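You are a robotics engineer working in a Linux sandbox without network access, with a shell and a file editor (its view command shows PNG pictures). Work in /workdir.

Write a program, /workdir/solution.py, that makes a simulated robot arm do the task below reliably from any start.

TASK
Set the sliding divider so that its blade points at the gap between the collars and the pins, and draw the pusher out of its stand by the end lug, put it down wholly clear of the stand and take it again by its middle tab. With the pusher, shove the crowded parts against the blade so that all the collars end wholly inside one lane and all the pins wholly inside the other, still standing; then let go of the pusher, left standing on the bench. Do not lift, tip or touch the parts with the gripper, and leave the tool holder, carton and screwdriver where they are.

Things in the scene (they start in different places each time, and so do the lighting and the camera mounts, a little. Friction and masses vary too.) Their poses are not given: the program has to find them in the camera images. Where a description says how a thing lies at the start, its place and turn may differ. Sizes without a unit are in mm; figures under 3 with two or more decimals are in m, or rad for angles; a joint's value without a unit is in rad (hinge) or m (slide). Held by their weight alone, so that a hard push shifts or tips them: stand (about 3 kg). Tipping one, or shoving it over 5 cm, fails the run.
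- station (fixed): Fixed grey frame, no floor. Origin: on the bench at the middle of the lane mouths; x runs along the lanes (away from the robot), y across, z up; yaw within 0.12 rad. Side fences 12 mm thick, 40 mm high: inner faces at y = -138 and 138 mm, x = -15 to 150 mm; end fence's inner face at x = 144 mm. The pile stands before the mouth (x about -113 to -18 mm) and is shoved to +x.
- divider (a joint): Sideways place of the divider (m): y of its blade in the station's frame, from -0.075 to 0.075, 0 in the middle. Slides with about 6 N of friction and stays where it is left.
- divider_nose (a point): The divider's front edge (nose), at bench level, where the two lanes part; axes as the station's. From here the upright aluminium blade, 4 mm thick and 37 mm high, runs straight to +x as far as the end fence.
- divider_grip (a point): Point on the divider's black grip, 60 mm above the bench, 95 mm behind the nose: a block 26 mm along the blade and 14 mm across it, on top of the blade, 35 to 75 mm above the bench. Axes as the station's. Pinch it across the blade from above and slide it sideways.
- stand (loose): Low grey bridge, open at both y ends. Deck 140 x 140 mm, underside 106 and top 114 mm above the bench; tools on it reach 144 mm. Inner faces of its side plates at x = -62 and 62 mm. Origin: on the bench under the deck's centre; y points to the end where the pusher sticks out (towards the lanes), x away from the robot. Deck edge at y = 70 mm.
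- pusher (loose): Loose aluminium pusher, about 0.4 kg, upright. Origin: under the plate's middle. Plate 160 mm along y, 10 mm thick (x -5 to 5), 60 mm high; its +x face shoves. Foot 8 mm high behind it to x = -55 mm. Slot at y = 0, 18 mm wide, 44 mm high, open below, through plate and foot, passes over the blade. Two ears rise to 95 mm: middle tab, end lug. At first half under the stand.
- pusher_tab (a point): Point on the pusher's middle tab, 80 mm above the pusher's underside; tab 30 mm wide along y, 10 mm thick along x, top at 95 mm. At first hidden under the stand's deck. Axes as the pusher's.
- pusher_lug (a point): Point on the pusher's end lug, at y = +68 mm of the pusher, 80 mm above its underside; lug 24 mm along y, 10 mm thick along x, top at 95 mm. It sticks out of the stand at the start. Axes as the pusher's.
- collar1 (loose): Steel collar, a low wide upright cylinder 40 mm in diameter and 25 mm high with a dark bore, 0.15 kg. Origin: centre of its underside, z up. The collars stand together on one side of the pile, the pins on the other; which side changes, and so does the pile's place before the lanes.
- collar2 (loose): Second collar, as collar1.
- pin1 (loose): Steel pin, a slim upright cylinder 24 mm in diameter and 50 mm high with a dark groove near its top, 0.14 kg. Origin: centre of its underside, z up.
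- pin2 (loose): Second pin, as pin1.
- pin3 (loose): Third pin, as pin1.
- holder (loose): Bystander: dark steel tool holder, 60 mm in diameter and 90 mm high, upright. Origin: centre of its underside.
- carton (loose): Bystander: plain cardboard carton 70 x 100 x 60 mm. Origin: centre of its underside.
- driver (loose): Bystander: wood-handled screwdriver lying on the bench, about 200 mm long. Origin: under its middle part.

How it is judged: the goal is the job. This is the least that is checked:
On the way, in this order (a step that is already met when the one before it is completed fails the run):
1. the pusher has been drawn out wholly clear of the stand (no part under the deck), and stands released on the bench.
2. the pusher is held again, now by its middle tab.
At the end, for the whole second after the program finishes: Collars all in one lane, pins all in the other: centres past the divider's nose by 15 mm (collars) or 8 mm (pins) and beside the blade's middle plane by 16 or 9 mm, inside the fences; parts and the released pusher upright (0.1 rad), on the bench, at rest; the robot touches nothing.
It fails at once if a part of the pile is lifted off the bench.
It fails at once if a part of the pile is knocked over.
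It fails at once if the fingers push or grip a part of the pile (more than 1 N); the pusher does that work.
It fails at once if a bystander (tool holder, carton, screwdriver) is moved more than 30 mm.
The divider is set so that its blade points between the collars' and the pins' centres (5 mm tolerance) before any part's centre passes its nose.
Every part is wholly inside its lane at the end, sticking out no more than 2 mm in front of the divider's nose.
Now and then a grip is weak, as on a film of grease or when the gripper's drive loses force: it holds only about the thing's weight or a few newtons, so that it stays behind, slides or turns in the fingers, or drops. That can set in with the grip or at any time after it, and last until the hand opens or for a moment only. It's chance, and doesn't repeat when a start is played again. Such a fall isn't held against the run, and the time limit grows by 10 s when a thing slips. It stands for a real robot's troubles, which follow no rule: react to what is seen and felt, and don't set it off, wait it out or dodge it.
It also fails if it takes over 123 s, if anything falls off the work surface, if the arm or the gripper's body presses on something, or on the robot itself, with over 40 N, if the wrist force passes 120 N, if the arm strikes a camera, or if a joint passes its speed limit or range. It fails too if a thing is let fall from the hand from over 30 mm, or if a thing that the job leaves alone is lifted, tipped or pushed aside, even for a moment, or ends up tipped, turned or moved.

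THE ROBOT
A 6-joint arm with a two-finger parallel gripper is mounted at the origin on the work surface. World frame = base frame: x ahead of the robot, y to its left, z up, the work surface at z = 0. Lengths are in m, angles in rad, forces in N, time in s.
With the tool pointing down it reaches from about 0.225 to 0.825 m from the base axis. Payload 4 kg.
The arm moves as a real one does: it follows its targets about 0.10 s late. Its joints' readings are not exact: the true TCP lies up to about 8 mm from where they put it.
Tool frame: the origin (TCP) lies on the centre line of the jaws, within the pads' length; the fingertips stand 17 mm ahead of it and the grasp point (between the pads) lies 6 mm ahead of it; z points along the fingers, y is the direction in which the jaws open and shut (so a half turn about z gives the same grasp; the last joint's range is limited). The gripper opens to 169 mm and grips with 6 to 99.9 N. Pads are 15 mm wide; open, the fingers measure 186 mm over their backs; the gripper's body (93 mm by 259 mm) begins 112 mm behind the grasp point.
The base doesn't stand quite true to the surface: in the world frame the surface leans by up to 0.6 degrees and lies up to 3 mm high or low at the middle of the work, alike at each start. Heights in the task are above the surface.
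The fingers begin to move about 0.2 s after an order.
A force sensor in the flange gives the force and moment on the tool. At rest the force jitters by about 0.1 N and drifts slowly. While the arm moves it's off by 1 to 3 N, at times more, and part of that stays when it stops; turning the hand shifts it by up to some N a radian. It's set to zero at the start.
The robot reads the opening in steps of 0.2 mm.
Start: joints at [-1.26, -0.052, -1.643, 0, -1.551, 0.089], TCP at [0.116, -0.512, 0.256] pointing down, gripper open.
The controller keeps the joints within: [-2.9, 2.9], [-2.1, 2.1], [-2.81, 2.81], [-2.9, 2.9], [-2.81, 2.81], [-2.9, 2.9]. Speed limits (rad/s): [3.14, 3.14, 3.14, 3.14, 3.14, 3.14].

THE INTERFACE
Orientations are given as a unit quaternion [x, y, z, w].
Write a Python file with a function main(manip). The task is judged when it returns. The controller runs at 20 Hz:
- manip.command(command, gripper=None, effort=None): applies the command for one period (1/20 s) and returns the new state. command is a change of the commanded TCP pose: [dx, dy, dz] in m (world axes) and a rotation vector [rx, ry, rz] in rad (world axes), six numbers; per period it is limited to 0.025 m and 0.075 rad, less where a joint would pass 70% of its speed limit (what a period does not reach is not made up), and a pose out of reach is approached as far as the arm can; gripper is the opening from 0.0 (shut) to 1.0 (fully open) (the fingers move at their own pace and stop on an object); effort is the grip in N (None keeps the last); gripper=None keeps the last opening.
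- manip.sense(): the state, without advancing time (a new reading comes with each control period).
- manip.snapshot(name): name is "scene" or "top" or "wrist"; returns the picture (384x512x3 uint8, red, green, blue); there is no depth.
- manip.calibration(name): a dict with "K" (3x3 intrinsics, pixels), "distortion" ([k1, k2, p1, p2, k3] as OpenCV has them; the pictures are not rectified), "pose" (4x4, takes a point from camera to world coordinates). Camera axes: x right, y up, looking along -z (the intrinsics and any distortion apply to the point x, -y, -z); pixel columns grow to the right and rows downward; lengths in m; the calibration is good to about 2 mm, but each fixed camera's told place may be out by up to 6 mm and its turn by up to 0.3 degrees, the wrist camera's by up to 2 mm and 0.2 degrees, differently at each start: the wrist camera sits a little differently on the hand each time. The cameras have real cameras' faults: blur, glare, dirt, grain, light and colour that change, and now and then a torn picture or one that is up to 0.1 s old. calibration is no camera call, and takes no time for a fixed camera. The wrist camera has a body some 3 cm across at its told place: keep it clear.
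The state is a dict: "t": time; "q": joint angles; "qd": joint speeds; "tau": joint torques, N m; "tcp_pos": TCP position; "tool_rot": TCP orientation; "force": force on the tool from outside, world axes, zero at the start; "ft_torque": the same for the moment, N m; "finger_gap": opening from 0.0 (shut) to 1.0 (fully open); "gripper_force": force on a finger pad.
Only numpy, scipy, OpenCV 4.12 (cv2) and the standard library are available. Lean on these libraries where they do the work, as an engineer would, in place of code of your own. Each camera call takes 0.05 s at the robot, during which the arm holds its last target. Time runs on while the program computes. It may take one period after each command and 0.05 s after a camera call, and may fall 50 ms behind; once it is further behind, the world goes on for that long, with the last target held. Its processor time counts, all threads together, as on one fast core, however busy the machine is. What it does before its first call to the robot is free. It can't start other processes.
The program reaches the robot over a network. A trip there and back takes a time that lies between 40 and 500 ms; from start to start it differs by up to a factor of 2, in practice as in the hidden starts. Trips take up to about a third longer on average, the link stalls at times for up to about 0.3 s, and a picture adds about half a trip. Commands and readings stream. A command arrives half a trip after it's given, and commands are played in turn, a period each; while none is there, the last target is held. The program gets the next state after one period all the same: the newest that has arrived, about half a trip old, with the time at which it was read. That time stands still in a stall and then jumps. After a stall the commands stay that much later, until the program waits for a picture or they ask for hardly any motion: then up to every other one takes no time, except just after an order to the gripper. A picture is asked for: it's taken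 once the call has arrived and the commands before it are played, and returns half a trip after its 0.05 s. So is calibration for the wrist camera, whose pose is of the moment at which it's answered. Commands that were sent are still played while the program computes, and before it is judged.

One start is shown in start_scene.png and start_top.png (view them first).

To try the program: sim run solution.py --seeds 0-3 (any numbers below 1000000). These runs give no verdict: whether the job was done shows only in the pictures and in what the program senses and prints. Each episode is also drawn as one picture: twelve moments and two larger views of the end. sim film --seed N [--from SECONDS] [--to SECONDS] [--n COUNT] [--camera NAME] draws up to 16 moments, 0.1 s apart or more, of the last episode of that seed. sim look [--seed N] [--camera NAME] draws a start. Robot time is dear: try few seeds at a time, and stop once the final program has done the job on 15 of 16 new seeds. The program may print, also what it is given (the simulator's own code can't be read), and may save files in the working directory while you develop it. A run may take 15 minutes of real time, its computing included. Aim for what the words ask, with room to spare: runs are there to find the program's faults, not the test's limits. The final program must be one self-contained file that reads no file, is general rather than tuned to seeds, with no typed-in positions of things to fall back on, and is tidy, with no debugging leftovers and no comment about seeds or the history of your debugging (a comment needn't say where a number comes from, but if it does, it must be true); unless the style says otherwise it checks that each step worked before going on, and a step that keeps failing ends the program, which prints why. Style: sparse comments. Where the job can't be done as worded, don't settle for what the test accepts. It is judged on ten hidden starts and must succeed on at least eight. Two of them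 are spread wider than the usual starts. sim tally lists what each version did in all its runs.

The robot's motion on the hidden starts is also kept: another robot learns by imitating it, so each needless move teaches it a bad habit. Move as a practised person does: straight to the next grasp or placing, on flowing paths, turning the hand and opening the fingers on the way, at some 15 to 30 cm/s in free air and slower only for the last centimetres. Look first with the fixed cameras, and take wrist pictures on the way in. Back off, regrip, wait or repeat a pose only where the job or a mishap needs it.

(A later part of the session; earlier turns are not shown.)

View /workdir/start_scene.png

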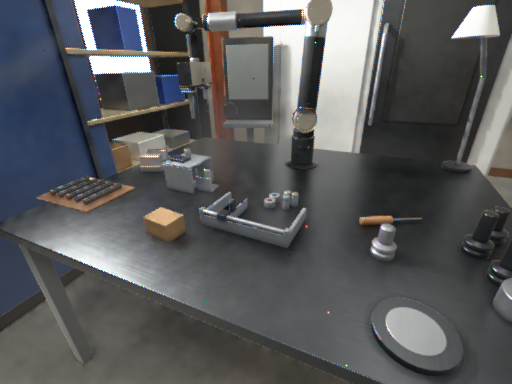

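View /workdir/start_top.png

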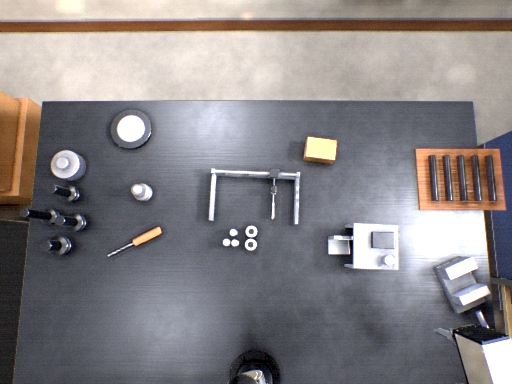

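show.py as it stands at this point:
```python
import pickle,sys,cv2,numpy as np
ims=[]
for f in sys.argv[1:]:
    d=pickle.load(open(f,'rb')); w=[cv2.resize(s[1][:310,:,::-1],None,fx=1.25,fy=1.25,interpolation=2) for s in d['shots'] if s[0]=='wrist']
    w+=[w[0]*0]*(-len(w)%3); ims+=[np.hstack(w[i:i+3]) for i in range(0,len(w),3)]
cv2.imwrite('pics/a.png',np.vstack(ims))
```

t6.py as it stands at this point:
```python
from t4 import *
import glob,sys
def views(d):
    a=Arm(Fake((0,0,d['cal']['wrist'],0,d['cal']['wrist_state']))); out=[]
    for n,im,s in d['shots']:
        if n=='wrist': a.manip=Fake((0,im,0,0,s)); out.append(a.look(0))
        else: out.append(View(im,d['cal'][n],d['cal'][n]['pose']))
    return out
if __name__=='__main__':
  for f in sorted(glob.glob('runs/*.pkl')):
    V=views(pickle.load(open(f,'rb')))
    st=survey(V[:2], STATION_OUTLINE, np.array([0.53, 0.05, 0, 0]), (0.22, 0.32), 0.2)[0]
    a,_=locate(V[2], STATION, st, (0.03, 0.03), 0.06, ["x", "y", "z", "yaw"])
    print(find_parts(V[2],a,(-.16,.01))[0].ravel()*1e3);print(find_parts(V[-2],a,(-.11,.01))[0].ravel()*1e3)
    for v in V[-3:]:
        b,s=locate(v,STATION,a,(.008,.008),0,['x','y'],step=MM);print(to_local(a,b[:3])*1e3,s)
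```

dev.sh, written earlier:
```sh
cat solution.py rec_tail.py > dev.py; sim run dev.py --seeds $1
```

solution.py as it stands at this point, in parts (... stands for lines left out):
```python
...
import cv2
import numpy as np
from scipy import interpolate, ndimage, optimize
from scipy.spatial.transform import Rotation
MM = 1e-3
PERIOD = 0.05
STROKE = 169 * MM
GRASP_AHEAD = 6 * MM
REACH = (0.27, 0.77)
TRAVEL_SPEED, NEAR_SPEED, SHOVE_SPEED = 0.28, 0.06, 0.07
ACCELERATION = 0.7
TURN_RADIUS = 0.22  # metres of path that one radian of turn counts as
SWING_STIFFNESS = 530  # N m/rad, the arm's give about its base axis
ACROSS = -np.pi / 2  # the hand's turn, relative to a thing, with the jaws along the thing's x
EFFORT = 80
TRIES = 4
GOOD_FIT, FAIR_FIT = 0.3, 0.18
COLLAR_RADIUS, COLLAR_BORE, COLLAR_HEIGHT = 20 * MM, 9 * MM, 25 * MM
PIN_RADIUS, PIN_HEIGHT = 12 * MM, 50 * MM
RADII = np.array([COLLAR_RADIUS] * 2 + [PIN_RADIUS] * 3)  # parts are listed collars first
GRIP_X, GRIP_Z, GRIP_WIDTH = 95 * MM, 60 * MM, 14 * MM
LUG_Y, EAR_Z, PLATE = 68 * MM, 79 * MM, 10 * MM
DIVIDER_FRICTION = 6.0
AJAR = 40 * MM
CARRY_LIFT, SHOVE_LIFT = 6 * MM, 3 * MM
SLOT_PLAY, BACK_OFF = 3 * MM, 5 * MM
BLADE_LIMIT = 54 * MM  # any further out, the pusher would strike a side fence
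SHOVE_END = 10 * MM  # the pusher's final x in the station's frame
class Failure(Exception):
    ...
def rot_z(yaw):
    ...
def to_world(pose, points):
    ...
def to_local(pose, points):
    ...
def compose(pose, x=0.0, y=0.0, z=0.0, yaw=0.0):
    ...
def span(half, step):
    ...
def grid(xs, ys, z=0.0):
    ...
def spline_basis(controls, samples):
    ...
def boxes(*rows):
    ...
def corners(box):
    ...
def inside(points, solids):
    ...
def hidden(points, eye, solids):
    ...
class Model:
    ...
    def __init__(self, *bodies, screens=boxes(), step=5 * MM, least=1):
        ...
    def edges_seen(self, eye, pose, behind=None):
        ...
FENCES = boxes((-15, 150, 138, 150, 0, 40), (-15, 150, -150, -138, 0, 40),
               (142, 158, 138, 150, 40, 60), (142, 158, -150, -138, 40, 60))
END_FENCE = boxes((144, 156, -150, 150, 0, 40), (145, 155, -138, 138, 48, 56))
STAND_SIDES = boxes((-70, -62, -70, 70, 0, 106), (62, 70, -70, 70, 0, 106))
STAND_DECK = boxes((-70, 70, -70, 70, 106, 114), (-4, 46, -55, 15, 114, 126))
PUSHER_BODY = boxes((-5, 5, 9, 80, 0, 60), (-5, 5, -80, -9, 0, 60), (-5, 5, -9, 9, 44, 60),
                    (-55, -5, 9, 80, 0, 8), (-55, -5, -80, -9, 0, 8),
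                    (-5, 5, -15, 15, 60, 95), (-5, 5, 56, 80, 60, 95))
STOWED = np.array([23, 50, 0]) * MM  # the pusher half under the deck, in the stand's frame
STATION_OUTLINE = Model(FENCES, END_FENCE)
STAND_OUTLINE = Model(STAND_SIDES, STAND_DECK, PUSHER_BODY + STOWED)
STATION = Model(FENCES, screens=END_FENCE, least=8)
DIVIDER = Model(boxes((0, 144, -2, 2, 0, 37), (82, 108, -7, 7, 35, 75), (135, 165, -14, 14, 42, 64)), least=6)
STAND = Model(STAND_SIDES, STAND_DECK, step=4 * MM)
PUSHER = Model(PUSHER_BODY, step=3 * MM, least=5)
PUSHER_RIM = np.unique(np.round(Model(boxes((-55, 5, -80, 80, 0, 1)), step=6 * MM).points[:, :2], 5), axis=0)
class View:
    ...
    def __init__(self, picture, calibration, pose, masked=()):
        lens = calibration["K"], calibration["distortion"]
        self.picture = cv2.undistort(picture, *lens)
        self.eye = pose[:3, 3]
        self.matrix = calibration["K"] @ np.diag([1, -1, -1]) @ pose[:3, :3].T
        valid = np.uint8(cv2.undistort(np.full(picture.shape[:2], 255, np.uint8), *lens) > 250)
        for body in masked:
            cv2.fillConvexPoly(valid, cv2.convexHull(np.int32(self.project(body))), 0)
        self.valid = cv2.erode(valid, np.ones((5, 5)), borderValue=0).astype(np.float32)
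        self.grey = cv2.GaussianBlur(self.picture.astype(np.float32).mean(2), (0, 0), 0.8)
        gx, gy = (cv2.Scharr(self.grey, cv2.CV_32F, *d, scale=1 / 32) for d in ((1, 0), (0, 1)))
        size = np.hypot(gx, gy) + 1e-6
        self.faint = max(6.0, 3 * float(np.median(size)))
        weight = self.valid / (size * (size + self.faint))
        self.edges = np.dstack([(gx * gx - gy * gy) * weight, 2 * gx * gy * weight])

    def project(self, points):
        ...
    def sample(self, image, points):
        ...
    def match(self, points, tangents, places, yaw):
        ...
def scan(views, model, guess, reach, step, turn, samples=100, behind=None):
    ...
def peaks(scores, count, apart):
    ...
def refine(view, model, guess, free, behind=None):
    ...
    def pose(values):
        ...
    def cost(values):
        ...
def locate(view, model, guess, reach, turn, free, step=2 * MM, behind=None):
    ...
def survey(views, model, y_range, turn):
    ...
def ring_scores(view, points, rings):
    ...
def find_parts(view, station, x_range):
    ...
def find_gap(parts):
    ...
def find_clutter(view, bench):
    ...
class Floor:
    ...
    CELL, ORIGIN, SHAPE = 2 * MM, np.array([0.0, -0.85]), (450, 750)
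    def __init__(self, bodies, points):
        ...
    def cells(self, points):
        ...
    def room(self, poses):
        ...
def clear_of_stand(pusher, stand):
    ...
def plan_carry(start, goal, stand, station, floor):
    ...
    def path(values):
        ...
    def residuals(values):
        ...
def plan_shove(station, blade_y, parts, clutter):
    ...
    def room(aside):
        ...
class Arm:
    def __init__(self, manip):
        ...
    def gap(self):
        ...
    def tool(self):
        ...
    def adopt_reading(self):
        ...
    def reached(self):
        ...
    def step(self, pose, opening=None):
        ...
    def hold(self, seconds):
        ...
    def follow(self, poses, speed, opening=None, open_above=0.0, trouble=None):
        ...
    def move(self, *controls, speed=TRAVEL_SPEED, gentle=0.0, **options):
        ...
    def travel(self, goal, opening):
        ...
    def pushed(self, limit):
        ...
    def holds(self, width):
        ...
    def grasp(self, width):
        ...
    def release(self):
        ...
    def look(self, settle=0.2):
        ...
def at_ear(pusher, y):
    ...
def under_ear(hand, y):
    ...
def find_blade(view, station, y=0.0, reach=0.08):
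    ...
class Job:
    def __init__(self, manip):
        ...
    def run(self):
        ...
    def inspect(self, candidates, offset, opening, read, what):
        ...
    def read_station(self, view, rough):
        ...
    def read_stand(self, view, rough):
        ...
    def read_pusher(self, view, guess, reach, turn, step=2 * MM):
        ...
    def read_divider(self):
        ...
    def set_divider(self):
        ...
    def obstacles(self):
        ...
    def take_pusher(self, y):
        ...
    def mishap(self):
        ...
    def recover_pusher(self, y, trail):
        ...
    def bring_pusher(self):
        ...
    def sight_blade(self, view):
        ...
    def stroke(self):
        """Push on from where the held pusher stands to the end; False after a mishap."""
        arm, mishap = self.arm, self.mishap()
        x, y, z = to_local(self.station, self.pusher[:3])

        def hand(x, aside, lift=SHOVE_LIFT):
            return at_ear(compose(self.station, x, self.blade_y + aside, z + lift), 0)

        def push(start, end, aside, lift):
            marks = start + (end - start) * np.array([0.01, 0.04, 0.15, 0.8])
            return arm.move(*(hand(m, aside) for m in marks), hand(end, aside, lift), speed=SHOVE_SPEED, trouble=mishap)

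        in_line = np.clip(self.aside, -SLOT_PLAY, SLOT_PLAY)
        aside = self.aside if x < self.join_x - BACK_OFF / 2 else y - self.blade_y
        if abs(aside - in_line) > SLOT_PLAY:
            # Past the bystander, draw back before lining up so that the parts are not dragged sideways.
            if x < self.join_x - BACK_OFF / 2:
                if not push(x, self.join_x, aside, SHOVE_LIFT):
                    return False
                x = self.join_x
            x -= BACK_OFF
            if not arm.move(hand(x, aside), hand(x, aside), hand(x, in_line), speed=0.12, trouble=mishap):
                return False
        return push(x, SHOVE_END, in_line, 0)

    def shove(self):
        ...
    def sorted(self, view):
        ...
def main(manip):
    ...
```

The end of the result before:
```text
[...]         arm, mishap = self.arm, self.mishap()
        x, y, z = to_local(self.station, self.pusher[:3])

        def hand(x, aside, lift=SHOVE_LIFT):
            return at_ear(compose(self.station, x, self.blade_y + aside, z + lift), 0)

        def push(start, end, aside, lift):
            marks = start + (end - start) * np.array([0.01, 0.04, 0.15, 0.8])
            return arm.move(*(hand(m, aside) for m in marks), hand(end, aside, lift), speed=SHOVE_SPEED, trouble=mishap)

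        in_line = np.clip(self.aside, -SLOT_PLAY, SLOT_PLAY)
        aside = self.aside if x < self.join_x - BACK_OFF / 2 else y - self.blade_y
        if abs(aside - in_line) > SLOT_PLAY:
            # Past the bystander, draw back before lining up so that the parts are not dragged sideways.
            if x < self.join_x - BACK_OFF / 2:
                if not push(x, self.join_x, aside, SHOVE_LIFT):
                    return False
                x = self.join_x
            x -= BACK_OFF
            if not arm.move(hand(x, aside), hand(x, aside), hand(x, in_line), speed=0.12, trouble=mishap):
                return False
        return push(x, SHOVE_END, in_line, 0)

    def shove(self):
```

```bash
cd /workdir; python3 - <<'E'
s=open('solution.py').read()
i=s.index('        in_line = np.clip(self.aside');j=s.index('        return push(x, SHOVE_END')
s=s[:i]+'''        aside, in_line = y - self.blade_y, np.clip(self.aside, -SLOT_PLAY, SLOT_PLAY)
        detour = self.aside != in_line and x < self.join_x - BACK_OFF
        if detour:
            if not push(x, self.join_x, self.aside, SHOVE_LIFT):
                return False
            x, aside = self.join_x, self.aside
        if detour or abs(aside - in_line) > 2 * SLOT_PLAY:
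            # Draw back before lining up, so that the parts are not dragged sideways.
            x -= BACK_OFF
            if not arm.move(hand(x, aside), hand(x, aside), hand(x, in_line), speed=0.12, trouble=mishap):
                return False
'''+s[j:]
open('solution.py','w').write(s)
E
sh dev.sh 85; sh dev.sh 4;  sh dev.sh 87; sim film --seed 85 --from 19 --to 27 --n 16 --camera wrist
```

```text
seed 85: ran (29.39 s, 0.74 s of it while the program computed)
  peaks (forces smoothed over 0.04 s; joint_speed as a share of its limit): {'wrist_N': 11.79, 'joint_speed': 0.43}
  printed:
    [1.1] rough [0.5779 0.1925 0.     0.    ] [ 0.4797 -0.5221  0.      0.1116]
    [5.9] station [0.5807 0.201  0.0028 0.0011] 0.6406 -0.0579 0.4665 [[-0.043  0.027] [-0.088  0.024] [-0.08  -0.023] [-0.05  -0.039] [-0.079 -0.053]] 0.7705 -0.0017 0.015
    [10.2] divider [-0.0012 -0.0037 -0.0012  0.0009] 0.554 0.0007 0.4144 0.0137
    [14.6] stand [ 0.4871 -0.5186  0.0011  0.083 ] 0.6299
    [14.6] pusher [ 0.5    -0.4669  0.0011  0.064 ] 0.7285 [-0.0059  0.      0.     -0.019 ]
    [14.6] plan -0.127 -0.042 -0.102 0.0102 0.0841
    [21.4] pusher [0.4527 0.1595 0.0028 0.0075] 0.7154 [-0.001   0.0016  0.      0.0064]
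    [21.4] sight 0.0018 0.43 [-0.0015  0.015 ]
    [27.9] pusher [ 0.5901  0.197   0.0028 -0.0061] 0.7522 [ 0.0294 -0.0048  0.     -0.0072]
    [27.9] end [[ 0.0705  0.043 ] [ 0.0355  0.021 ] [ 0.0275 -0.064 ] [ 0.0275 -0.015 ] [ 0.0275 -0.039 ]] 0.4382 0.0028 0.0155
    [27.9] Done: the collars and the pins stand in separate lanes.
    runs/26463_73_431.pkl
seed 85 drawn, picture: /workdir/pics/film_17_85.png
1 run
seed 4: ran (27.95 s, 0.72 s of it while the program computed)
  peaks (forces smoothed over 0.04 s; joint_speed as a share of its limit): {'wrist_N': 11.45, 'joint_speed': 0.44}
  printed:
    [1.0] rough [ 0.4851  0.1489  0.     -0.0887] [ 0.584  -0.3303  0.      0.1   ]
    [5.5] station [ 0.4946  0.1554  0.0014 -0.092 ] 0.6615 -0.0637 0.4629 [[-0.044  0.058] [-0.09   0.062] [-0.083  0.011] [-0.051  0.002] [-0.083 -0.019]] 0.809 0.0323 0.015
    [10.0] divider [-0.0003 -0.0043  0.      0.0004] 0.6027 -0.0003 0.4191 0.0137
    [13.6] stand [ 0.5935 -0.3325  0.0016  0.0744] 0.5429
    [13.6] pusher [ 0.6073 -0.2818  0.0016  0.0562] 0.7329 [-0.0054 -0.001   0.     -0.0182]
    [13.6] plan -0.129 -0.009 -0.026 0.0133 0.5181
    [20.4] pusher [ 0.3676  0.1914  0.0014 -0.0809] 0.7086 [-0.0007  0.0012  0.      0.0111]
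    [20.4] sight 0.0012 0.4382 [0.0001 0.015 ]
    [26.5] pusher [ 0.5071  0.1842  0.0014 -0.0838] 0.6949 [ 0.0293 -0.0061  0.      0.0083]
    [26.5] end [[ 0.0361  0.069 ] [ 0.0741  0.053 ] [ 0.0281 -0.032 ] [ 0.0281  0.018 ] [ 0.0281 -0.007 ]] 0.4939 0.0 0.0161
    [26.5] Done: the collars and the pins stand in separate lanes.
    runs/26508_80_456.pkl
seed 4 drawn, picture: /workdir/pics/film_18_4.png
1 run
seed 87: ran (27.11 s, 0.75 s of it while the program computed)
  peaks (forces smoothed over 0.04 s; joint_speed as a share of its limit): {'wrist_N': 12.3, 'joint_speed': 0.44}
  printed:
    [0.7] rough [0.5369 0.1984 0.     0.    ] [ 0.4567 -0.4393  0.     -0.01  ]
    [5.3] station [0.5395 0.208  0.0028 0.0034] 0.4246 -0.0674 0.2869 [[-0.044  0.044] [-0.091  0.044] [-0.046 -0.018] [-0.082 -0.035] [-0.081 -0.006]] 0.5181 0.0172 0.018
    [9.7] divider [-0.0015 -0.0042 -0.0003  0.0032] 0.2488 -0.001 0.2155 0.0137
    [13.6] stand [ 0.4591 -0.4379  0.0017 -0.0615] 0.3699
    [13.6] pusher [ 0.484  -0.3884  0.0017 -0.0121] 0.6611 [-0.0011  0.001   0.      0.0494]
    [13.6] plan -0.13 -0.003 -0.125 0.0137 0.1217
    [19.9] pusher [0.4087 0.2208 0.0028 0.0059] 0.5049 [-0.0007  0.      0.      0.0025]
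    [19.9] sight 0.0026 0.3718 [-0.0007  0.018 ]
    [25.7] pusher [0.5494 0.2236 0.0028 0.0087] 0.5823 [ 0.03   -0.0032  0.      0.0053]
    [25.7] end [[ 0.0356  0.045 ] [ 0.0766  0.043 ] [ 0.0276 -0.046 ] [ 0.0276  0.003 ] [ 0.0276 -0.021 ]] 0.3531 0.0003 0.0156
    [25.7] Done: the collars and the pins stand in separate lanes.
    runs/26548_84_269.pkl
seed 87 drawn, picture: /workdir/pics/film_19_87.png
1 run
picture: /workdir/pics/part_1_85.png
```

View /workdir/pics/part_1_85.png

```bash
cd /workdir; python3 show.py runs/26548* runs/26508*; sim tally
```

View /workdir/pics/a.png

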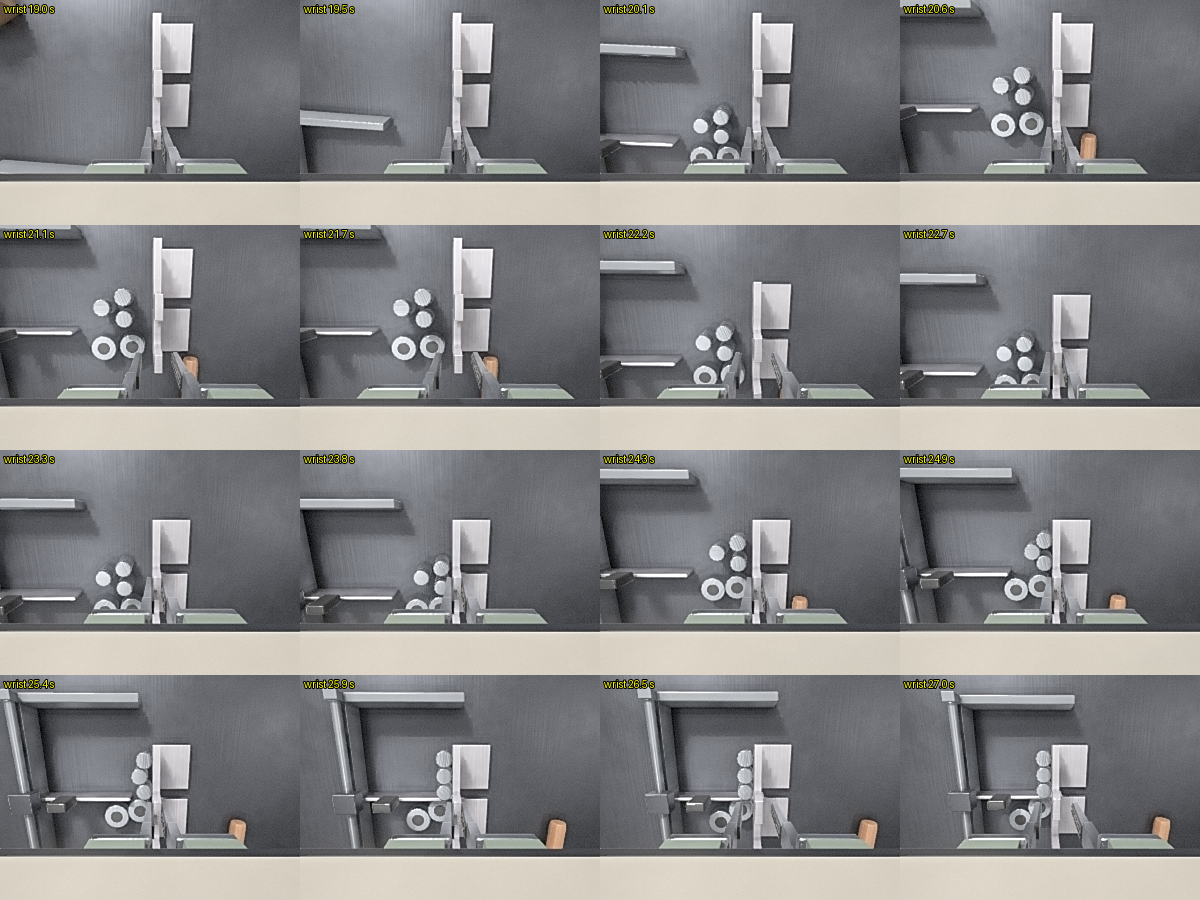

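```text
version 1, probe.py: 1 runs, on seeds 0; peak wrist force 0 N, highest fall 0 mm, largest shift of a thing to be left alone 0 mm
version 2, probe.py: 5 runs, on seeds 4,9-11,20; peak wrist force 6 N, highest fall 0 mm, largest shift of a thing to be left alone 0 mm
version 3, dev.py: 2 runs, on seeds 0-1; peak wrist force 11 N, highest fall 0 mm, largest shift of a thing to be left alone 0 mm
version 4, dev.py: 4 runs, on seeds 9-11,20; peak wrist force 12 N, highest fall 0 mm, largest shift of a thing to be left alone 0 mm
version 5, dev2.py: 2 runs, on seeds 92-93; peak wrist force 15 N, highest fall 1 mm, largest shift of a thing to be left alone 0 mm
version 6, dev.py: 2 runs, on seeds 23,85; peak wrist force 12 N, highest fall 0 mm, largest shift of a thing to be left alone 0 mm
version 7, dev.py: 3 runs, on seeds 4,85,87; peak wrist force 12 N, highest fall 0 mm, largest shift of a thing to be left alone 0 mm
The program as it stands hasn't run.
```

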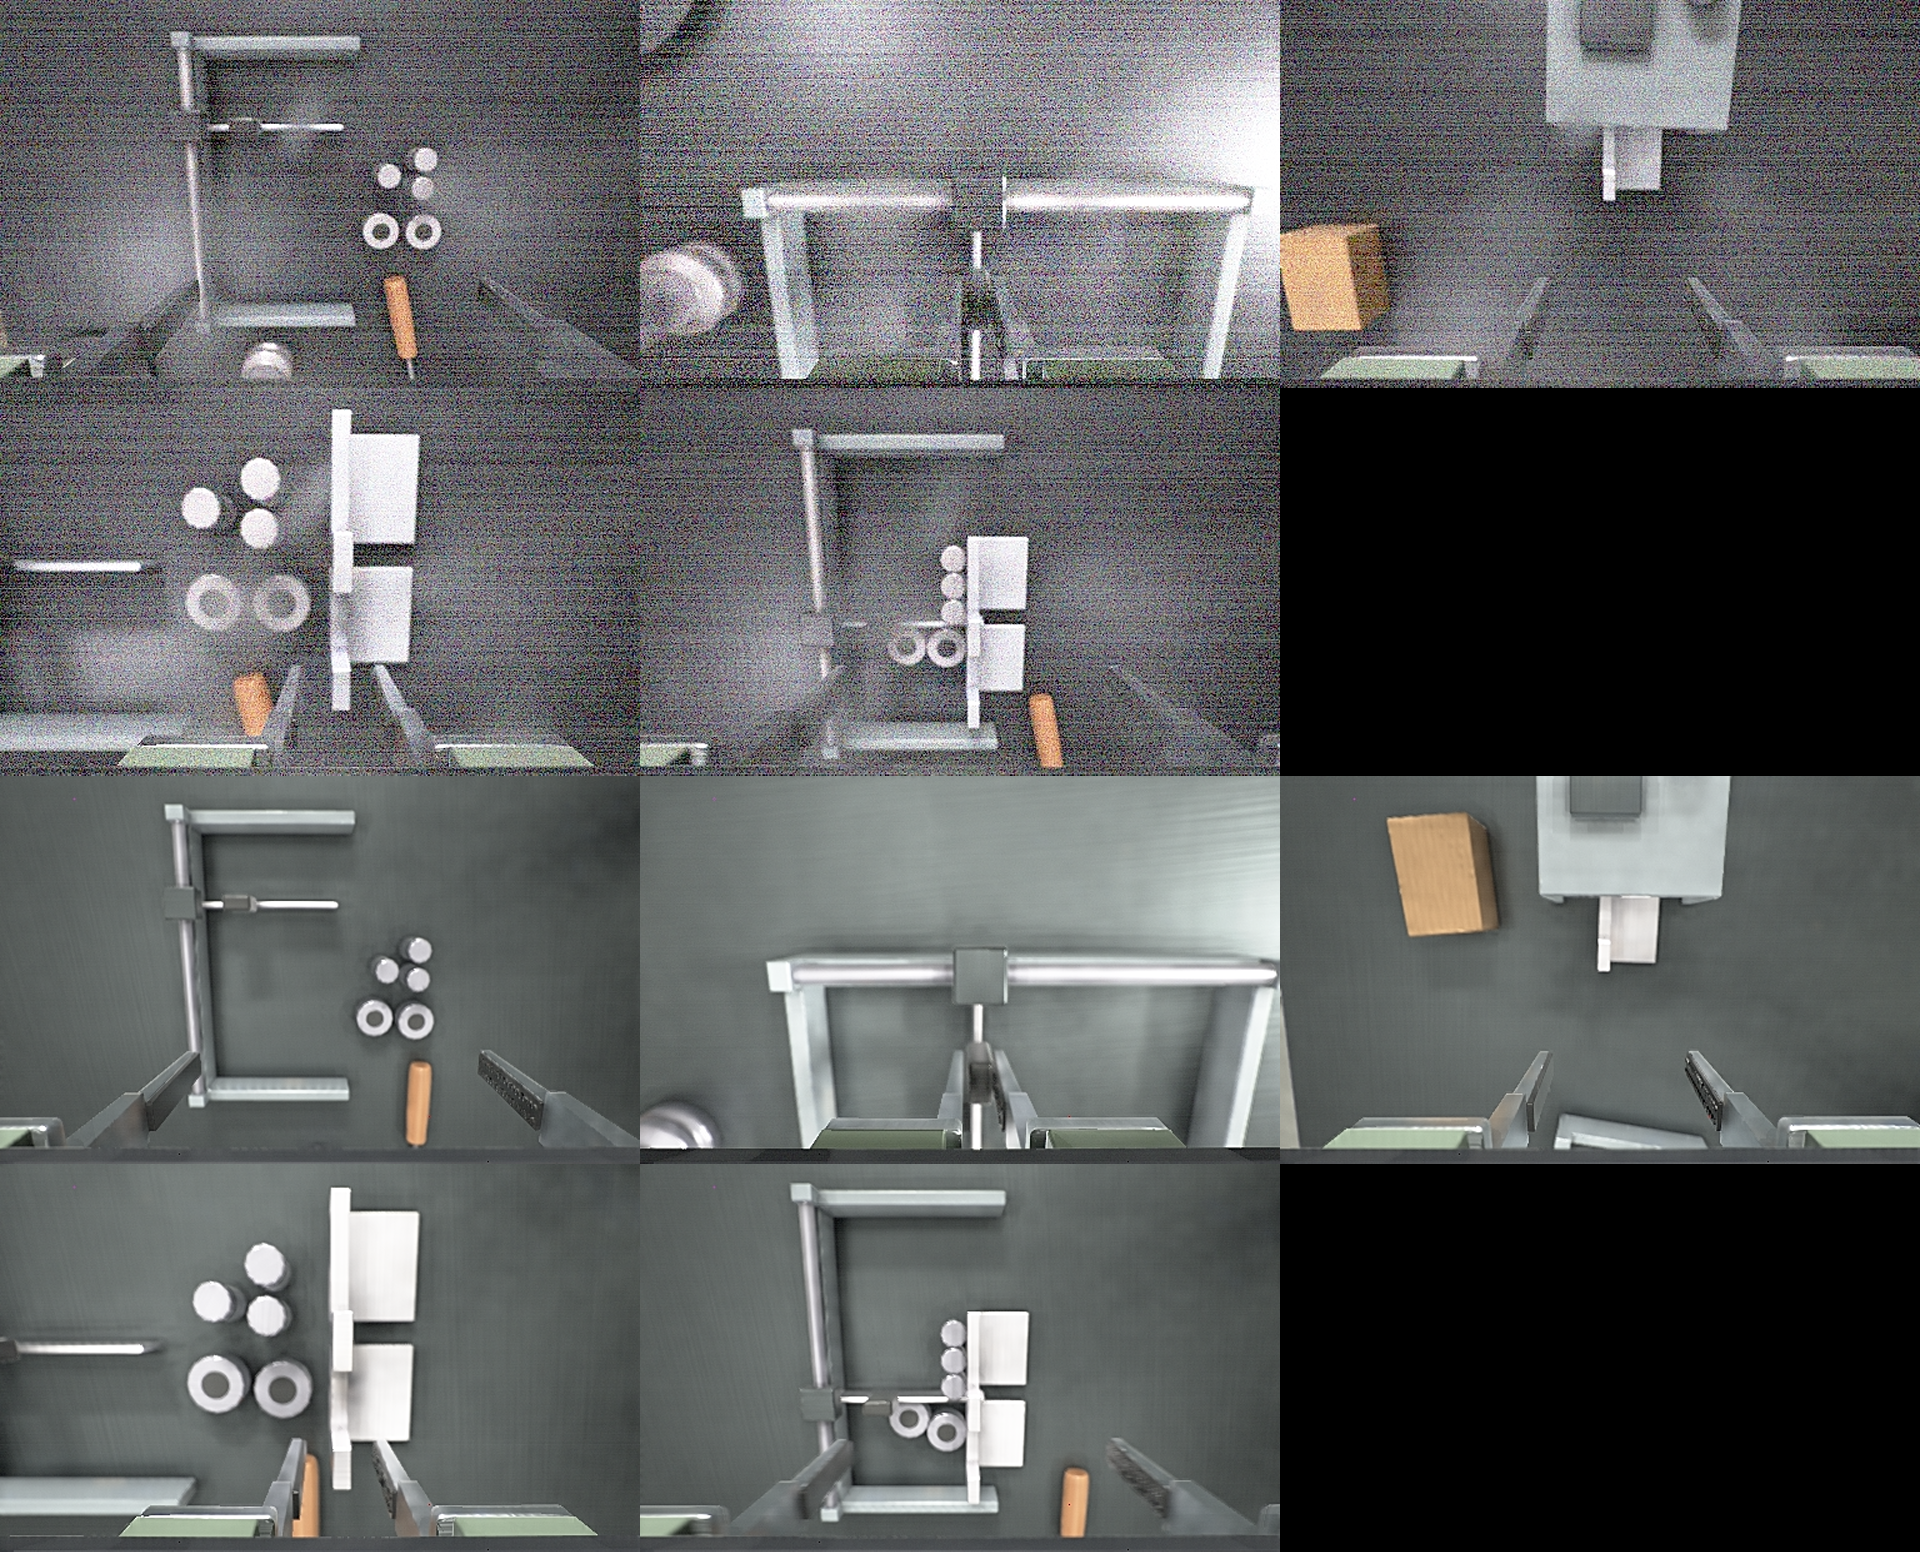

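```bash
cd /workdir; mkdir -p lk; for s in $(seq 2 100); do cp pics/look_$s.png lk/top_$s.png; for c in wrist scene; do sim look --seed $s --camera $c >/dev/null; mv pics/look_$s.png lk/${c}_$s.png; done; done; python3 - <<'E'
import cv2,numpy as np
out=[]
for c,sl in (('wrist',np.s_[80:280,130:480]),('scene',np.s_[140:260,120:380]),('top',np.s_[140:290,180:420])):
    r=[]
    for s in range(2,101):
        g=cv2.imread(f'lk/{c}_{s}.png').astype(np.float32).mean(2)[sl]
        r.append((s,np.median(g),np.median(np.abs(g-cv2.GaussianBlur(g,(0,0),1.5)))))
    r=np.array(r)
    b=r[np.argsort(-r[:,1])[:3]];d=r[np.argsort(r[:,1])[:2]];n=r[np.argsort(-r[:,2])[:3]]
    print(c,b.round(),d.round(),n.round(1))
    ims=[cv2.putText(cv2.imread(f'lk/{c}_{int(s)}.png'),str(int(s)),(5,25),0,.9,(0,0,255),2) for s in np.r_[b[:,0],d[:,0],n[:,0]]]
    out+=[np.hstack(ims[:4]),np.hstack(ims[4:])]
cv2.imwrite('pics/a.png',cv2.resize(np.vstack(out),None,fx=.8,fy=.8,interpolation=3))
E
```

View /workdir/pics/a.png

```text
wrist [[ 11. 255.   0.]
 [ 56. 255.   0.]
 [ 54. 239.   2.]] [[94. 72.  2.]
 [25. 76.  5.]] [[ 87.  138.7  13.3]
 [ 69.   90.   11.5]
 [  2.  137.3  10.6]]
mv: cannot stat 'pics/look_2.png': No such file or directory
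mv: cannot stat 'pics/look_3.png': No such file or directory
mv: cannot stat 'pics/look_4.png': No such file or directory
mv: cannot stat 'pics/look_5.png': No such file or directory
mv: cannot stat 'pics/look_6.png': No such file or directory
mv: cannot stat 'pics/look_7.png': No such file or directory
mv: cannot stat 'pics/look_8.png': No such file or directory
mv: cannot stat 'pics/look_9.png': No such file or directory
mv: cannot stat 'pics/look_10.png': No such file or directory
mv: cannot stat 'pics/look_11.png': No such file or directory
mv: cannot stat 'pics/look_12.png': No such file or directory
mv: cannot stat 'pics/look_13.png': No such file or directory
mv: cannot stat 'pics/look_14.png': No such file or directory
mv: cannot stat 'pics/look_15.png': No such file or directory
mv: cannot stat 'pics/look_16.png': No such file or directory
mv: cannot stat 'pics/look_17.png': No such file or directory
mv: cannot stat 'pics/look_18.png': No such file or directory
mv: cannot stat 'pics/look_19.png': No such file or directory
mv: cannot stat 'pics/look_20.png': No such file or directory
mv: cannot stat 'pics/look_21.png': No such file or directory
mv: cannot stat 'pics/look_22.png': No such file or directory
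mv: cannot stat 'pics/look_23.png': No such file or directory
mv: cannot stat 'pics/look_24.png': No such file or directory
mv: cannot stat 'pics/look_25.png': No such file or directory
mv: cannot stat 'pics/look_26.png': No such file or directory
mv: cannot stat 'pics/look_27.png': No such file or directory
mv: cannot stat 'pics/look_28.png': No such file or directory
mv: cannot stat 'pics/look_29.png': No such file or directory
mv: cannot stat 'pics/look_30.png': No such file or directory
mv: cannot stat 'pics/look_31.png': No such file or directory
mv: cannot stat 'pics/look_32.png': No such file or directory
mv: cannot stat 'pics/look_33.png': No such file or directory
mv: cannot stat 'pics/look_34.png': No such file or directory
mv: cannot stat 'pics/look_35.png': No such file or directory
mv: cannot stat 'pics/look_36.png': No such file or directory
mv: cannot stat 'pics/look_37.png': No such file or directory
mv: cannot stat 'pics/look_38.png': No such file or directory
mv: cannot stat 'pics/look_39.png': No such file or directory
mv: cannot stat 'pics/look_40.png': No such file or directory
mv: cannot stat 'pics/look_41.png': No such file or directory
mv: cannot stat 'pics/look_42.png': No such file or directory
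mv: cannot stat 'pics/look_43.png': No such file or directory
mv: cannot stat 'pics/look_44.png': No such file or directory
mv: cannot stat 'pics/look_45.png': No such file or directory
mv: cannot stat 'pics/look_46.png': No such file or directory
mv: cannot stat 'pics/look_47.png': No such file or directory
mv: cannot stat 'pics/look_48.png': No such file or directory
mv: cannot stat 'pics/look_49.png': No such file or directory
mv: cannot stat 'pics/look_50.png': No such file or directory
mv: cannot stat 'pics/look_51.png': No such file or directory
mv: cannot stat 'pics/look_52.png': No such file or directory
mv: cannot stat 'pics/look_53.png': No such file or directory
mv: cannot stat 'pics/look_54.png': No such file or directory
mv: cannot stat 'pics/look_55.png': No such file or directory
mv: cannot stat 'pics/look_56.png': No such file or directory
mv: cannot stat 'pics/look_57.png': No such file or directory
mv: cannot stat 'pics/look_58.png': No such file or directory
mv: cannot stat 'pics/look_59.png': No such file or directory
mv: cannot stat 'pics/look_60.png': No such file or directory
mv: cannot stat 'pics/look_61.png': No such file or directory
mv: cannot stat 'pics/look_62.png': No such file or directory
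mv: cannot stat 'pics/look_63.png': No such file or directory
mv: cannot stat 'pics/look_64.png': No such file or directory
mv: cannot stat 'pics/look_65.png': No such file or directory
mv: cannot stat 'pics/look_66.png': No such file or directory
mv: cannot stat 'pics/look_67.png': No such file or directory
mv: cannot stat 'pics/look_68.png': No such file or directory
mv: cannot stat 'pics/look_69.png': No such file or directory
mv: cannot stat 'pics/look_70.png': No such file or directory
mv: cannot stat 'pics/look_71.png': No such file or directory
mv: cannot stat 'pics/look_72.png': No such file or directory
mv: cannot stat 'pics/look_73.png': No such file or directory
mv: cannot stat 'pics/look_74.png': No such file or directory
mv: cannot stat 'pics/look_75.png': No such file or directory
mv: cannot stat 'pics/look_76.png': No such file or directory
mv: cannot stat 'pics/look_77.png': No such file or directory
mv: cannot stat 'pics/look_78.png': No such file or directory
mv: cannot stat 'pics/look_79.png': No such file or directory
mv: cannot stat 'pics/look_80.png': No such file or directory
mv: cannot stat 'pics/look_81.png': No such file or directory
mv: cannot stat 'pics/look_82.png': No such file or directory
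mv: cannot stat 'pics/look_83.png': No such file or directory
mv: cannot stat 'pics/look_84.png': No such file or directory
mv: cannot stat 'pics/look_85.png': No such file or directory
mv: cannot stat 'pics/look_86.png': No such file or directory
mv: cannot stat 'pics/look_87.png': No such file or directory
mv: cannot stat 'pics/look_88.png': No such file or directory
mv: cannot stat 'pics/look_89.png': No such file or directory
mv: cannot stat 'pics/look_90.png': No such file or directory
mv: cannot stat 'pics/look_91.png': No such file or directory
mv: cannot stat 'pics/look_92.png': No such file or directory
mv: cannot stat 'pics/look_93.png': No such file or directory
mv: cannot stat 'pics/look_94.png': No such file or directory
mv: cannot stat 'pics/look_95.png': No such file or directory
mv: cannot stat 'pics/look_96.png': No such file or directory
mv: cannot stat 'pics/look_97.png': No such file or directory
mv: cannot stat 'pics/look_98.png': No such file or directory
mv: cannot stat 'pics/look_99.png': No such file or directory
mv: cannot stat 'pics/look_100.png': No such file or directory
[ WARN:0@1.290] global loadsave.cpp:275 findDecoder imread_('lk/scene_2.png'): can't open/read file: check file path/integrity
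Traceback (most recent call last):
  File "<stdin>", line 6, in <module>
AttributeError: 'NoneType' object has no attribute 'astype'
```

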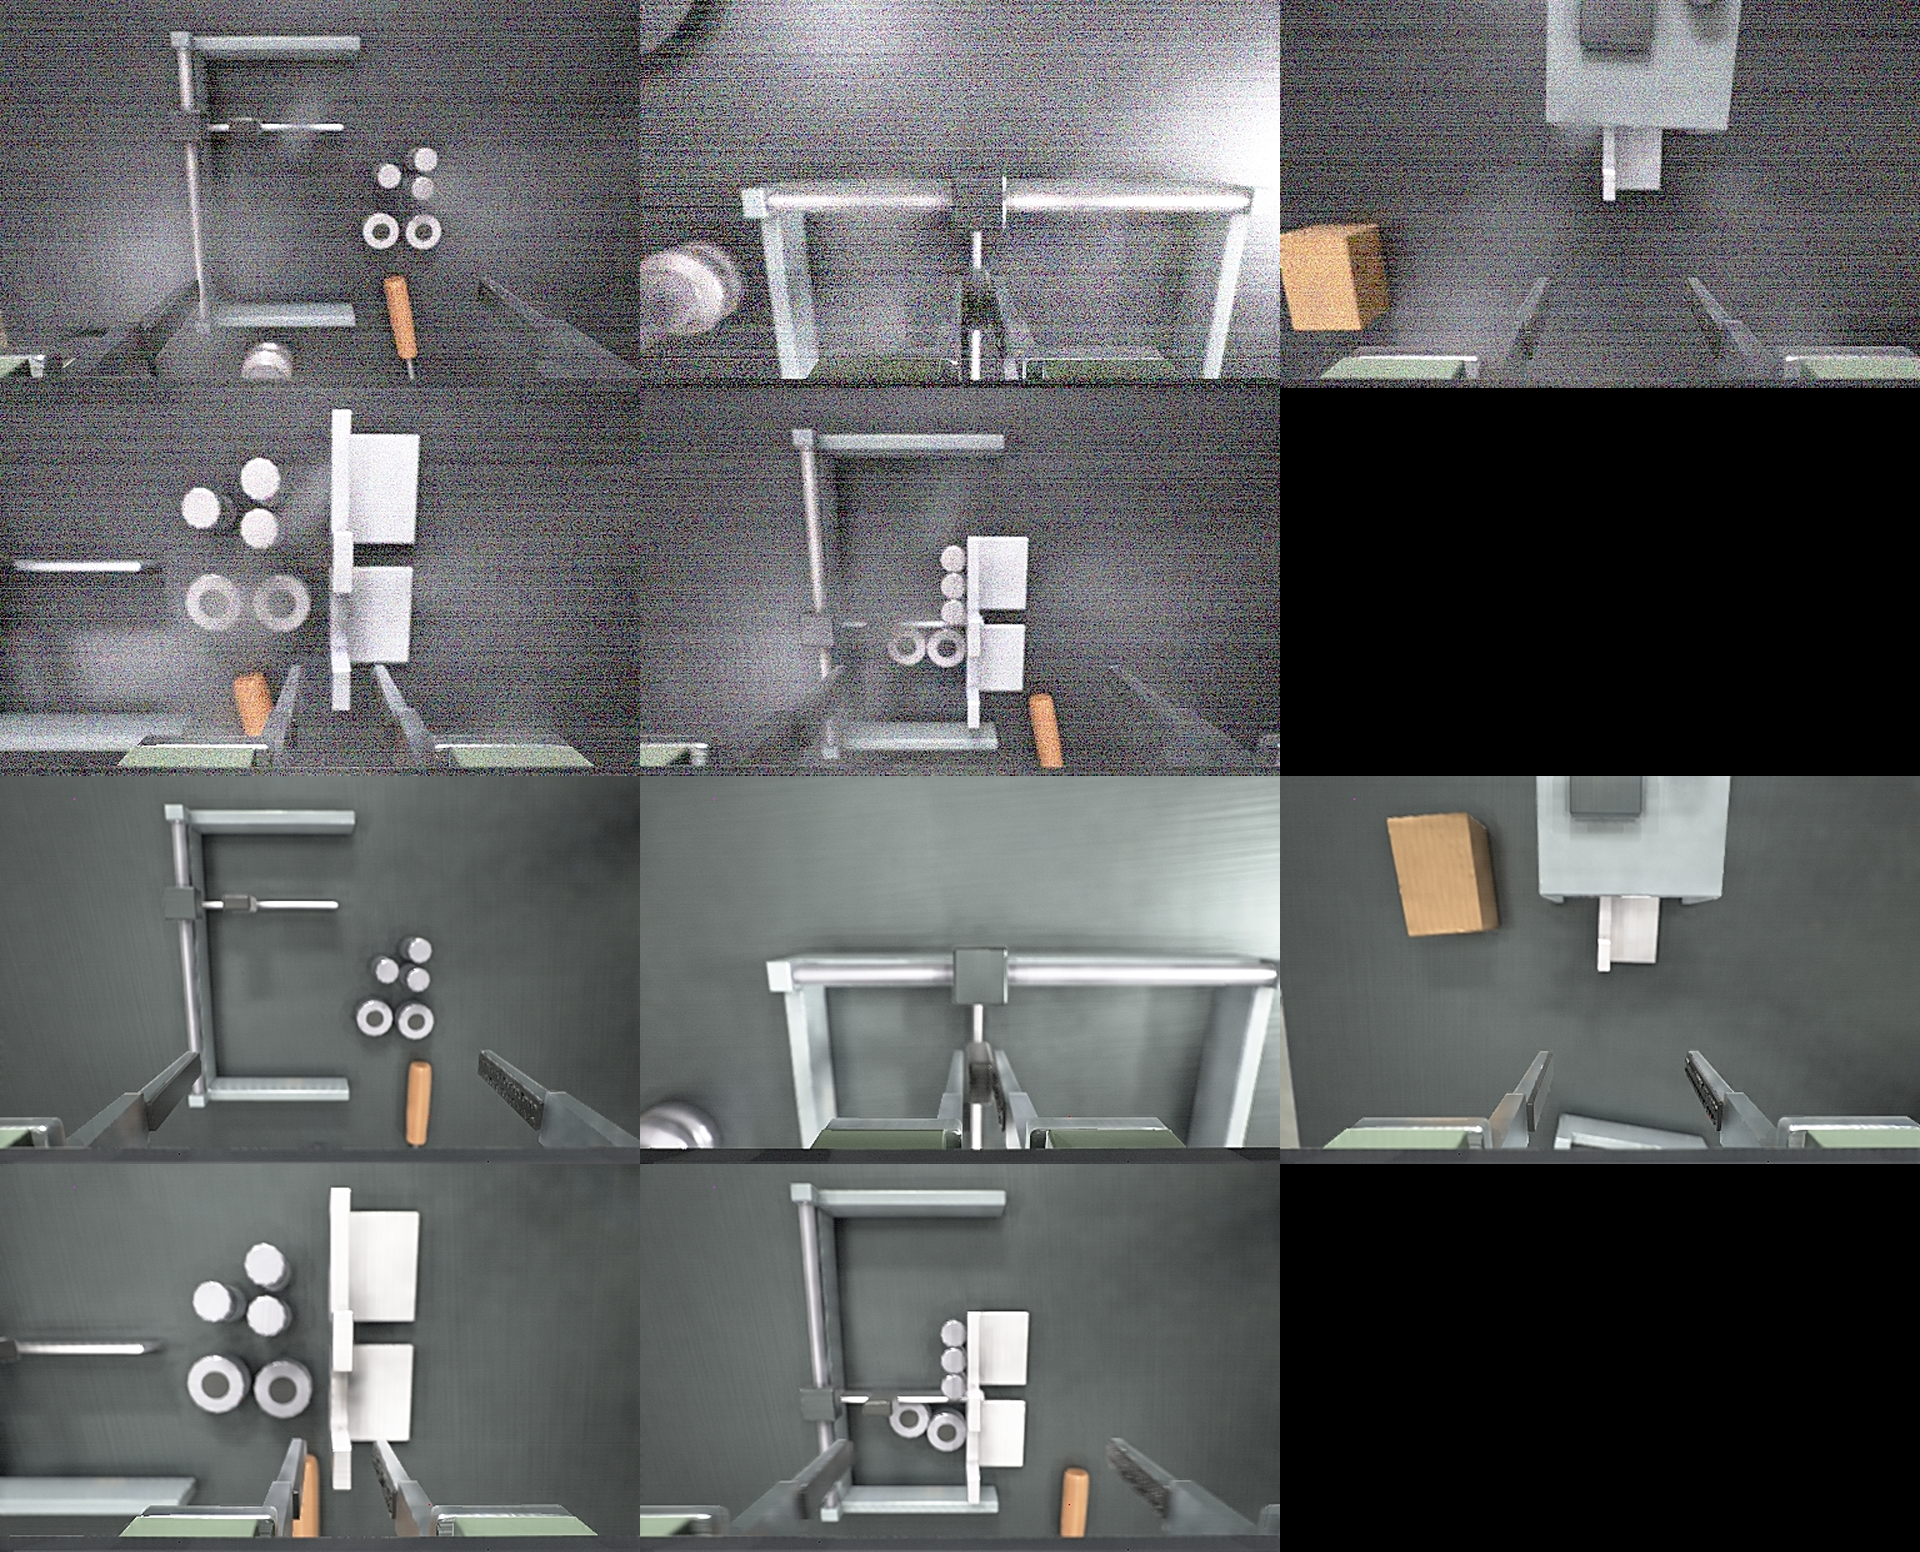

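```bash
cd /workdir; sim look --seed 2 --camera scene; ls pics | grep look | head -3; rm -f pics/look_*; python3 - <<'E'
s=open('solution.py').read()
def rep(a,b):
    global s
    assert s.count(a)==1,a
    s=s.replace(a,b)
rep('''        self.grey = cv2.GaussianBlur(self.picture.astype(np.float32).mean(2), (0, 0), 0.8)
''','''        grey = self.picture.astype(np.float32).mean(2)
        grain = np.median(np.abs(grey - cv2.GaussianBlur(grey, (0, 0), 1.5)))
        self.grey = cv2.GaussianBlur(grey, (0, 0), np.clip(0.6 + BLUR * grain, 0.8, 1.5))
''')
rep("max(6.0, 3 * float(np.median(size)))","max(FAINT, 2 * float(np.median(size)))")
rep("TRIES = 4\n","TRIES = 4\nBLUR=0.08\nFAINT=6.0\n")
open('solution.py','w').write(s)
E
cat > t8.py <<'E'
from t6 import *
import solution,copy
solution.print=lambda *a:None
rng=np.random.default_rng(0)
def degrade(d,mode):
    d=dict(d); sh=[]
    for n,im,s in d['shots']:
        f=im.astype(np.float32)
        if mode=='noise': f=f+rng.normal(0,28,f.shape)+rng.normal(0,7,(384,1,1))
        if mode=='dim': f=f*.3+60+rng.normal(0,2,f.shape)
        if mode=='bright': f=f*1.5+40
        if mode=='blur': f=cv2.GaussianBlur(f,(0,0),1.5)
        sh.append((n,np.uint8(np.clip(f,0,255)),s))
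    d['shots']=sh; return d
def ev(V,ref=None):
    st=survey(V[:2], STATION_OUTLINE, (-.35,.35), 0.2)[0]; sd=survey(V[:2], STAND_OUTLINE, (-.7,st[1]-.2), 0.4)[0]
    a,f1=locate(V[2], STATION, st, (0.03, 0.03), 0.06, ["x", "y", "z", "yaw"]); b,f2=find_blade(V[2],a); p,f3=find_parts(V[2],a,(-.16,-.01))
    a2,f4=locate(V[3], STATION, a, (8 * MM, 8 * MM), 0, ["x", "y", "z", "yaw"]); b2,f5=find_blade(V[3],a2)
    s,f6=locate(V[4], STAND, sd, (0.04, 0.04), 0.12, ["x", "y", "z", "yaw"], step=3 * MM); s[2]=(s[2]+a[2])/2
    q,f7=locate(V[4],PUSHER,compose(s, *STOWED), (0.03, 0.024), 0.14,["x", "y", "yaw"], 2*MM, (STAND, s))
    # false levels
    g1=locate(V[4], STATION, compose(sd,-.1,.1), (0.03, 0.03), 0.06, ["x", "y", "z", "yaw"])[1]; g2=locate(V[2], STAND, st, (0.04, 0.04), 0.12, ["x", "y", "z", "yaw"], step=3 * MM)[1]
    g3=locate(V[2],PUSHER,compose(st,-.05), (0.03, 0.024), 0.14,["x", "y", "yaw"])[1]; g4=find_parts(V[2],a,(.0,.12))[1]
    return np.r_[st[:2],sd[:2],a[:3],b,find_gap(p)[0],b2,s[:3],q[:2],q[3]*.1],np.array([f1,f2,f3,f4,f5,f6,f7]),np.array([g1,g2,g3,g4])
D=[pickle.load(open(f,'rb')) for f in sorted(glob.glob('runs/*')+glob.glob('old/*'))]; D=[d for d in D if len(d['shots'])>=5]
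np.set_printoptions(precision=2)
solution.BLUR=float(sys.argv[1]);solution.FAINT=float(sys.argv[2])
ref=[ev(views(d))[0] for d in D]
for mode in ('none','noise','dim','bright','blur'):
    R=[ev(views(degrade(d,mode))) for d in D]
    print(sys.argv[1:],mode,'err',(np.abs(np.array([r[0] for r in R])-ref).max(0)*1e3).round(1),'min',np.min([r[1] for r in R],0),'false',np.max([r[2] for r in R],0))
E
export OMP_NUM_THREADS=1; (python3 t8.py 0 6 > o1 & python3 t8.py 0.08 6 >o2 & python3 t8.py 0.08 3.5 > o3; wait); cat o1 o2 o3
```

```text
picture: /workdir/pics/look_299.png
look_1.png
look_101.png
look_102.png
['0', '6'] none err [0. 0. 0. 0. 0. 0. 0. 0. 0. 0. 0. 0. 0. 0. 0. 0.] min [0.49 0.32 0.61 0.3  0.25 0.43 0.68] false [0.24 0.25 0.13 0.16]
['0', '6'] noise err [1.7 1.7 3.  3.2 0.4 0.2 0.6 0.3 0.6 4.7 0.9 0.8 1.3 0.7 0.6 1.2] min [0.43 0.3  0.55 0.26 0.2  0.37 0.63] false [0.19 0.23 0.13 0.2 ]
['0', '6'] dim err [9.3 1.3 3.1 3.4 0.2 0.1 0.4 0.3 0.  4.8 0.9 1.5 1.3 0.4 0.7 0.6] min [0.38 0.25 0.45 0.24 0.14 0.3  0.49] false [0.21 0.18 0.09 0.09]
['0', '6'] bright err [11.1  2.6  3.1  5.4  1.2  3.7  6.6  3.1  2.4  5.9  7.6  1.7 11.6  1.4  1.1  2. ] min [0.27 0.24 0.43 0.15 0.16 0.31 0.51] false [0.29 0.27 0.14 0.17]
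['0', '6'] blur err [ 9.9  3.1 22.  11.5  0.4  0.3  0.5  0.8  0.6  1.   2.6  8.2  1.8  0.9  1.   1.7] min [0.53 0.32 0.66 0.37 0.29 0.27 0.57] false [0.31 0.25 0.12 0.21]
['0.08', '6'] none err [0. 0. 0. 0. 0. 0. 0. 0. 0. 0. 0. 0. 0. 0. 0. 0.] min [0.55 0.35 0.68 0.43 0.29 0.49 0.68] false [0.24 0.25 0.13 0.17]
['0.08', '6'] noise err [9.6 1.3 3.  2.7 0.4 0.3 0.5 0.8 0.6 0.4 0.4 0.4 1.1 0.7 0.6 1. ] min [0.53 0.33 0.67 0.36 0.28 0.44 0.64] false [0.22 0.27 0.13 0.23]
['0.08', '6'] dim err [9.3 1.4 3.1 3.4 0.3 0.2 0.5 0.3 0.  4.6 0.8 0.3 0.7 0.4 0.8 0.5] min [0.38 0.26 0.45 0.24 0.14 0.3  0.49] false [0.21 0.18 0.09 0.09]
['0.08', '6'] bright err [11.1  2.6  3.1  4.3  1.2  3.7  6.6  3.1  2.4  5.9  7.6  1.9 11.6  1.4  1.1  2.3] min [0.27 0.27 0.54 0.26 0.21 0.31 0.51] false [0.29 0.27 0.14 0.17]
['0.08', '6'] blur err [ 9.9  3.1 22.  11.5  0.4  0.3  0.5  0.8  0.6  1.   2.6  8.2  1.8  0.7  0.9  1. ] min [0.53 0.32 0.66 0.37 0.29 0.27 0.57] false [0.31 0.25 0.12 0.21]
['0.08', '3.5'] none err [0. 0. 0. 0. 0. 0. 0. 0. 0. 0. 0. 0. 0. 0. 0. 0.] min [0.61 0.38 0.75 0.45 0.29 0.55 0.73] false [0.29 0.29 0.15 0.2 ]
['0.08', '3.5'] noise err [9.8 1.4 4.  4.8 0.4 0.3 0.3 0.8 0.6 0.6 1.5 1.1 1.3 0.8 0.8 1.5] min [0.55 0.35 0.7  0.37 0.28 0.46 0.65] false [0.23 0.28 0.13 0.24]
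['0.08', '3.5'] dim err [3.8 2.  2.5 3.4 0.3 0.1 0.2 0.3 0.  0.6 1.  1.1 1.1 0.7 0.6 1.5] min [0.47 0.31 0.57 0.32 0.25 0.38 0.59] false [0.27 0.21 0.1  0.12]
['0.08', '3.5'] bright err [ 9.6 11.4  4.3  3.8  1.  16.5  6.6 16.9 14.4 15.1  2.2  3.2  7.7  0.6  1.   1.4] min [0.32 0.3  0.58 0.27 0.22 0.34 0.56] false [0.33 0.31 0.16 0.22]
['0.08', '3.5'] blur err [12.2  4.6 18.8 14.1  0.5  0.3  0.4  0.7  0.4  1.2  1.6 10.7  2.2  1.1  1.   1.4] min [0.61 0.36 0.76 0.44 0.3  0.29 0.65] false [0.37 0.3  0.14 0.25]
```

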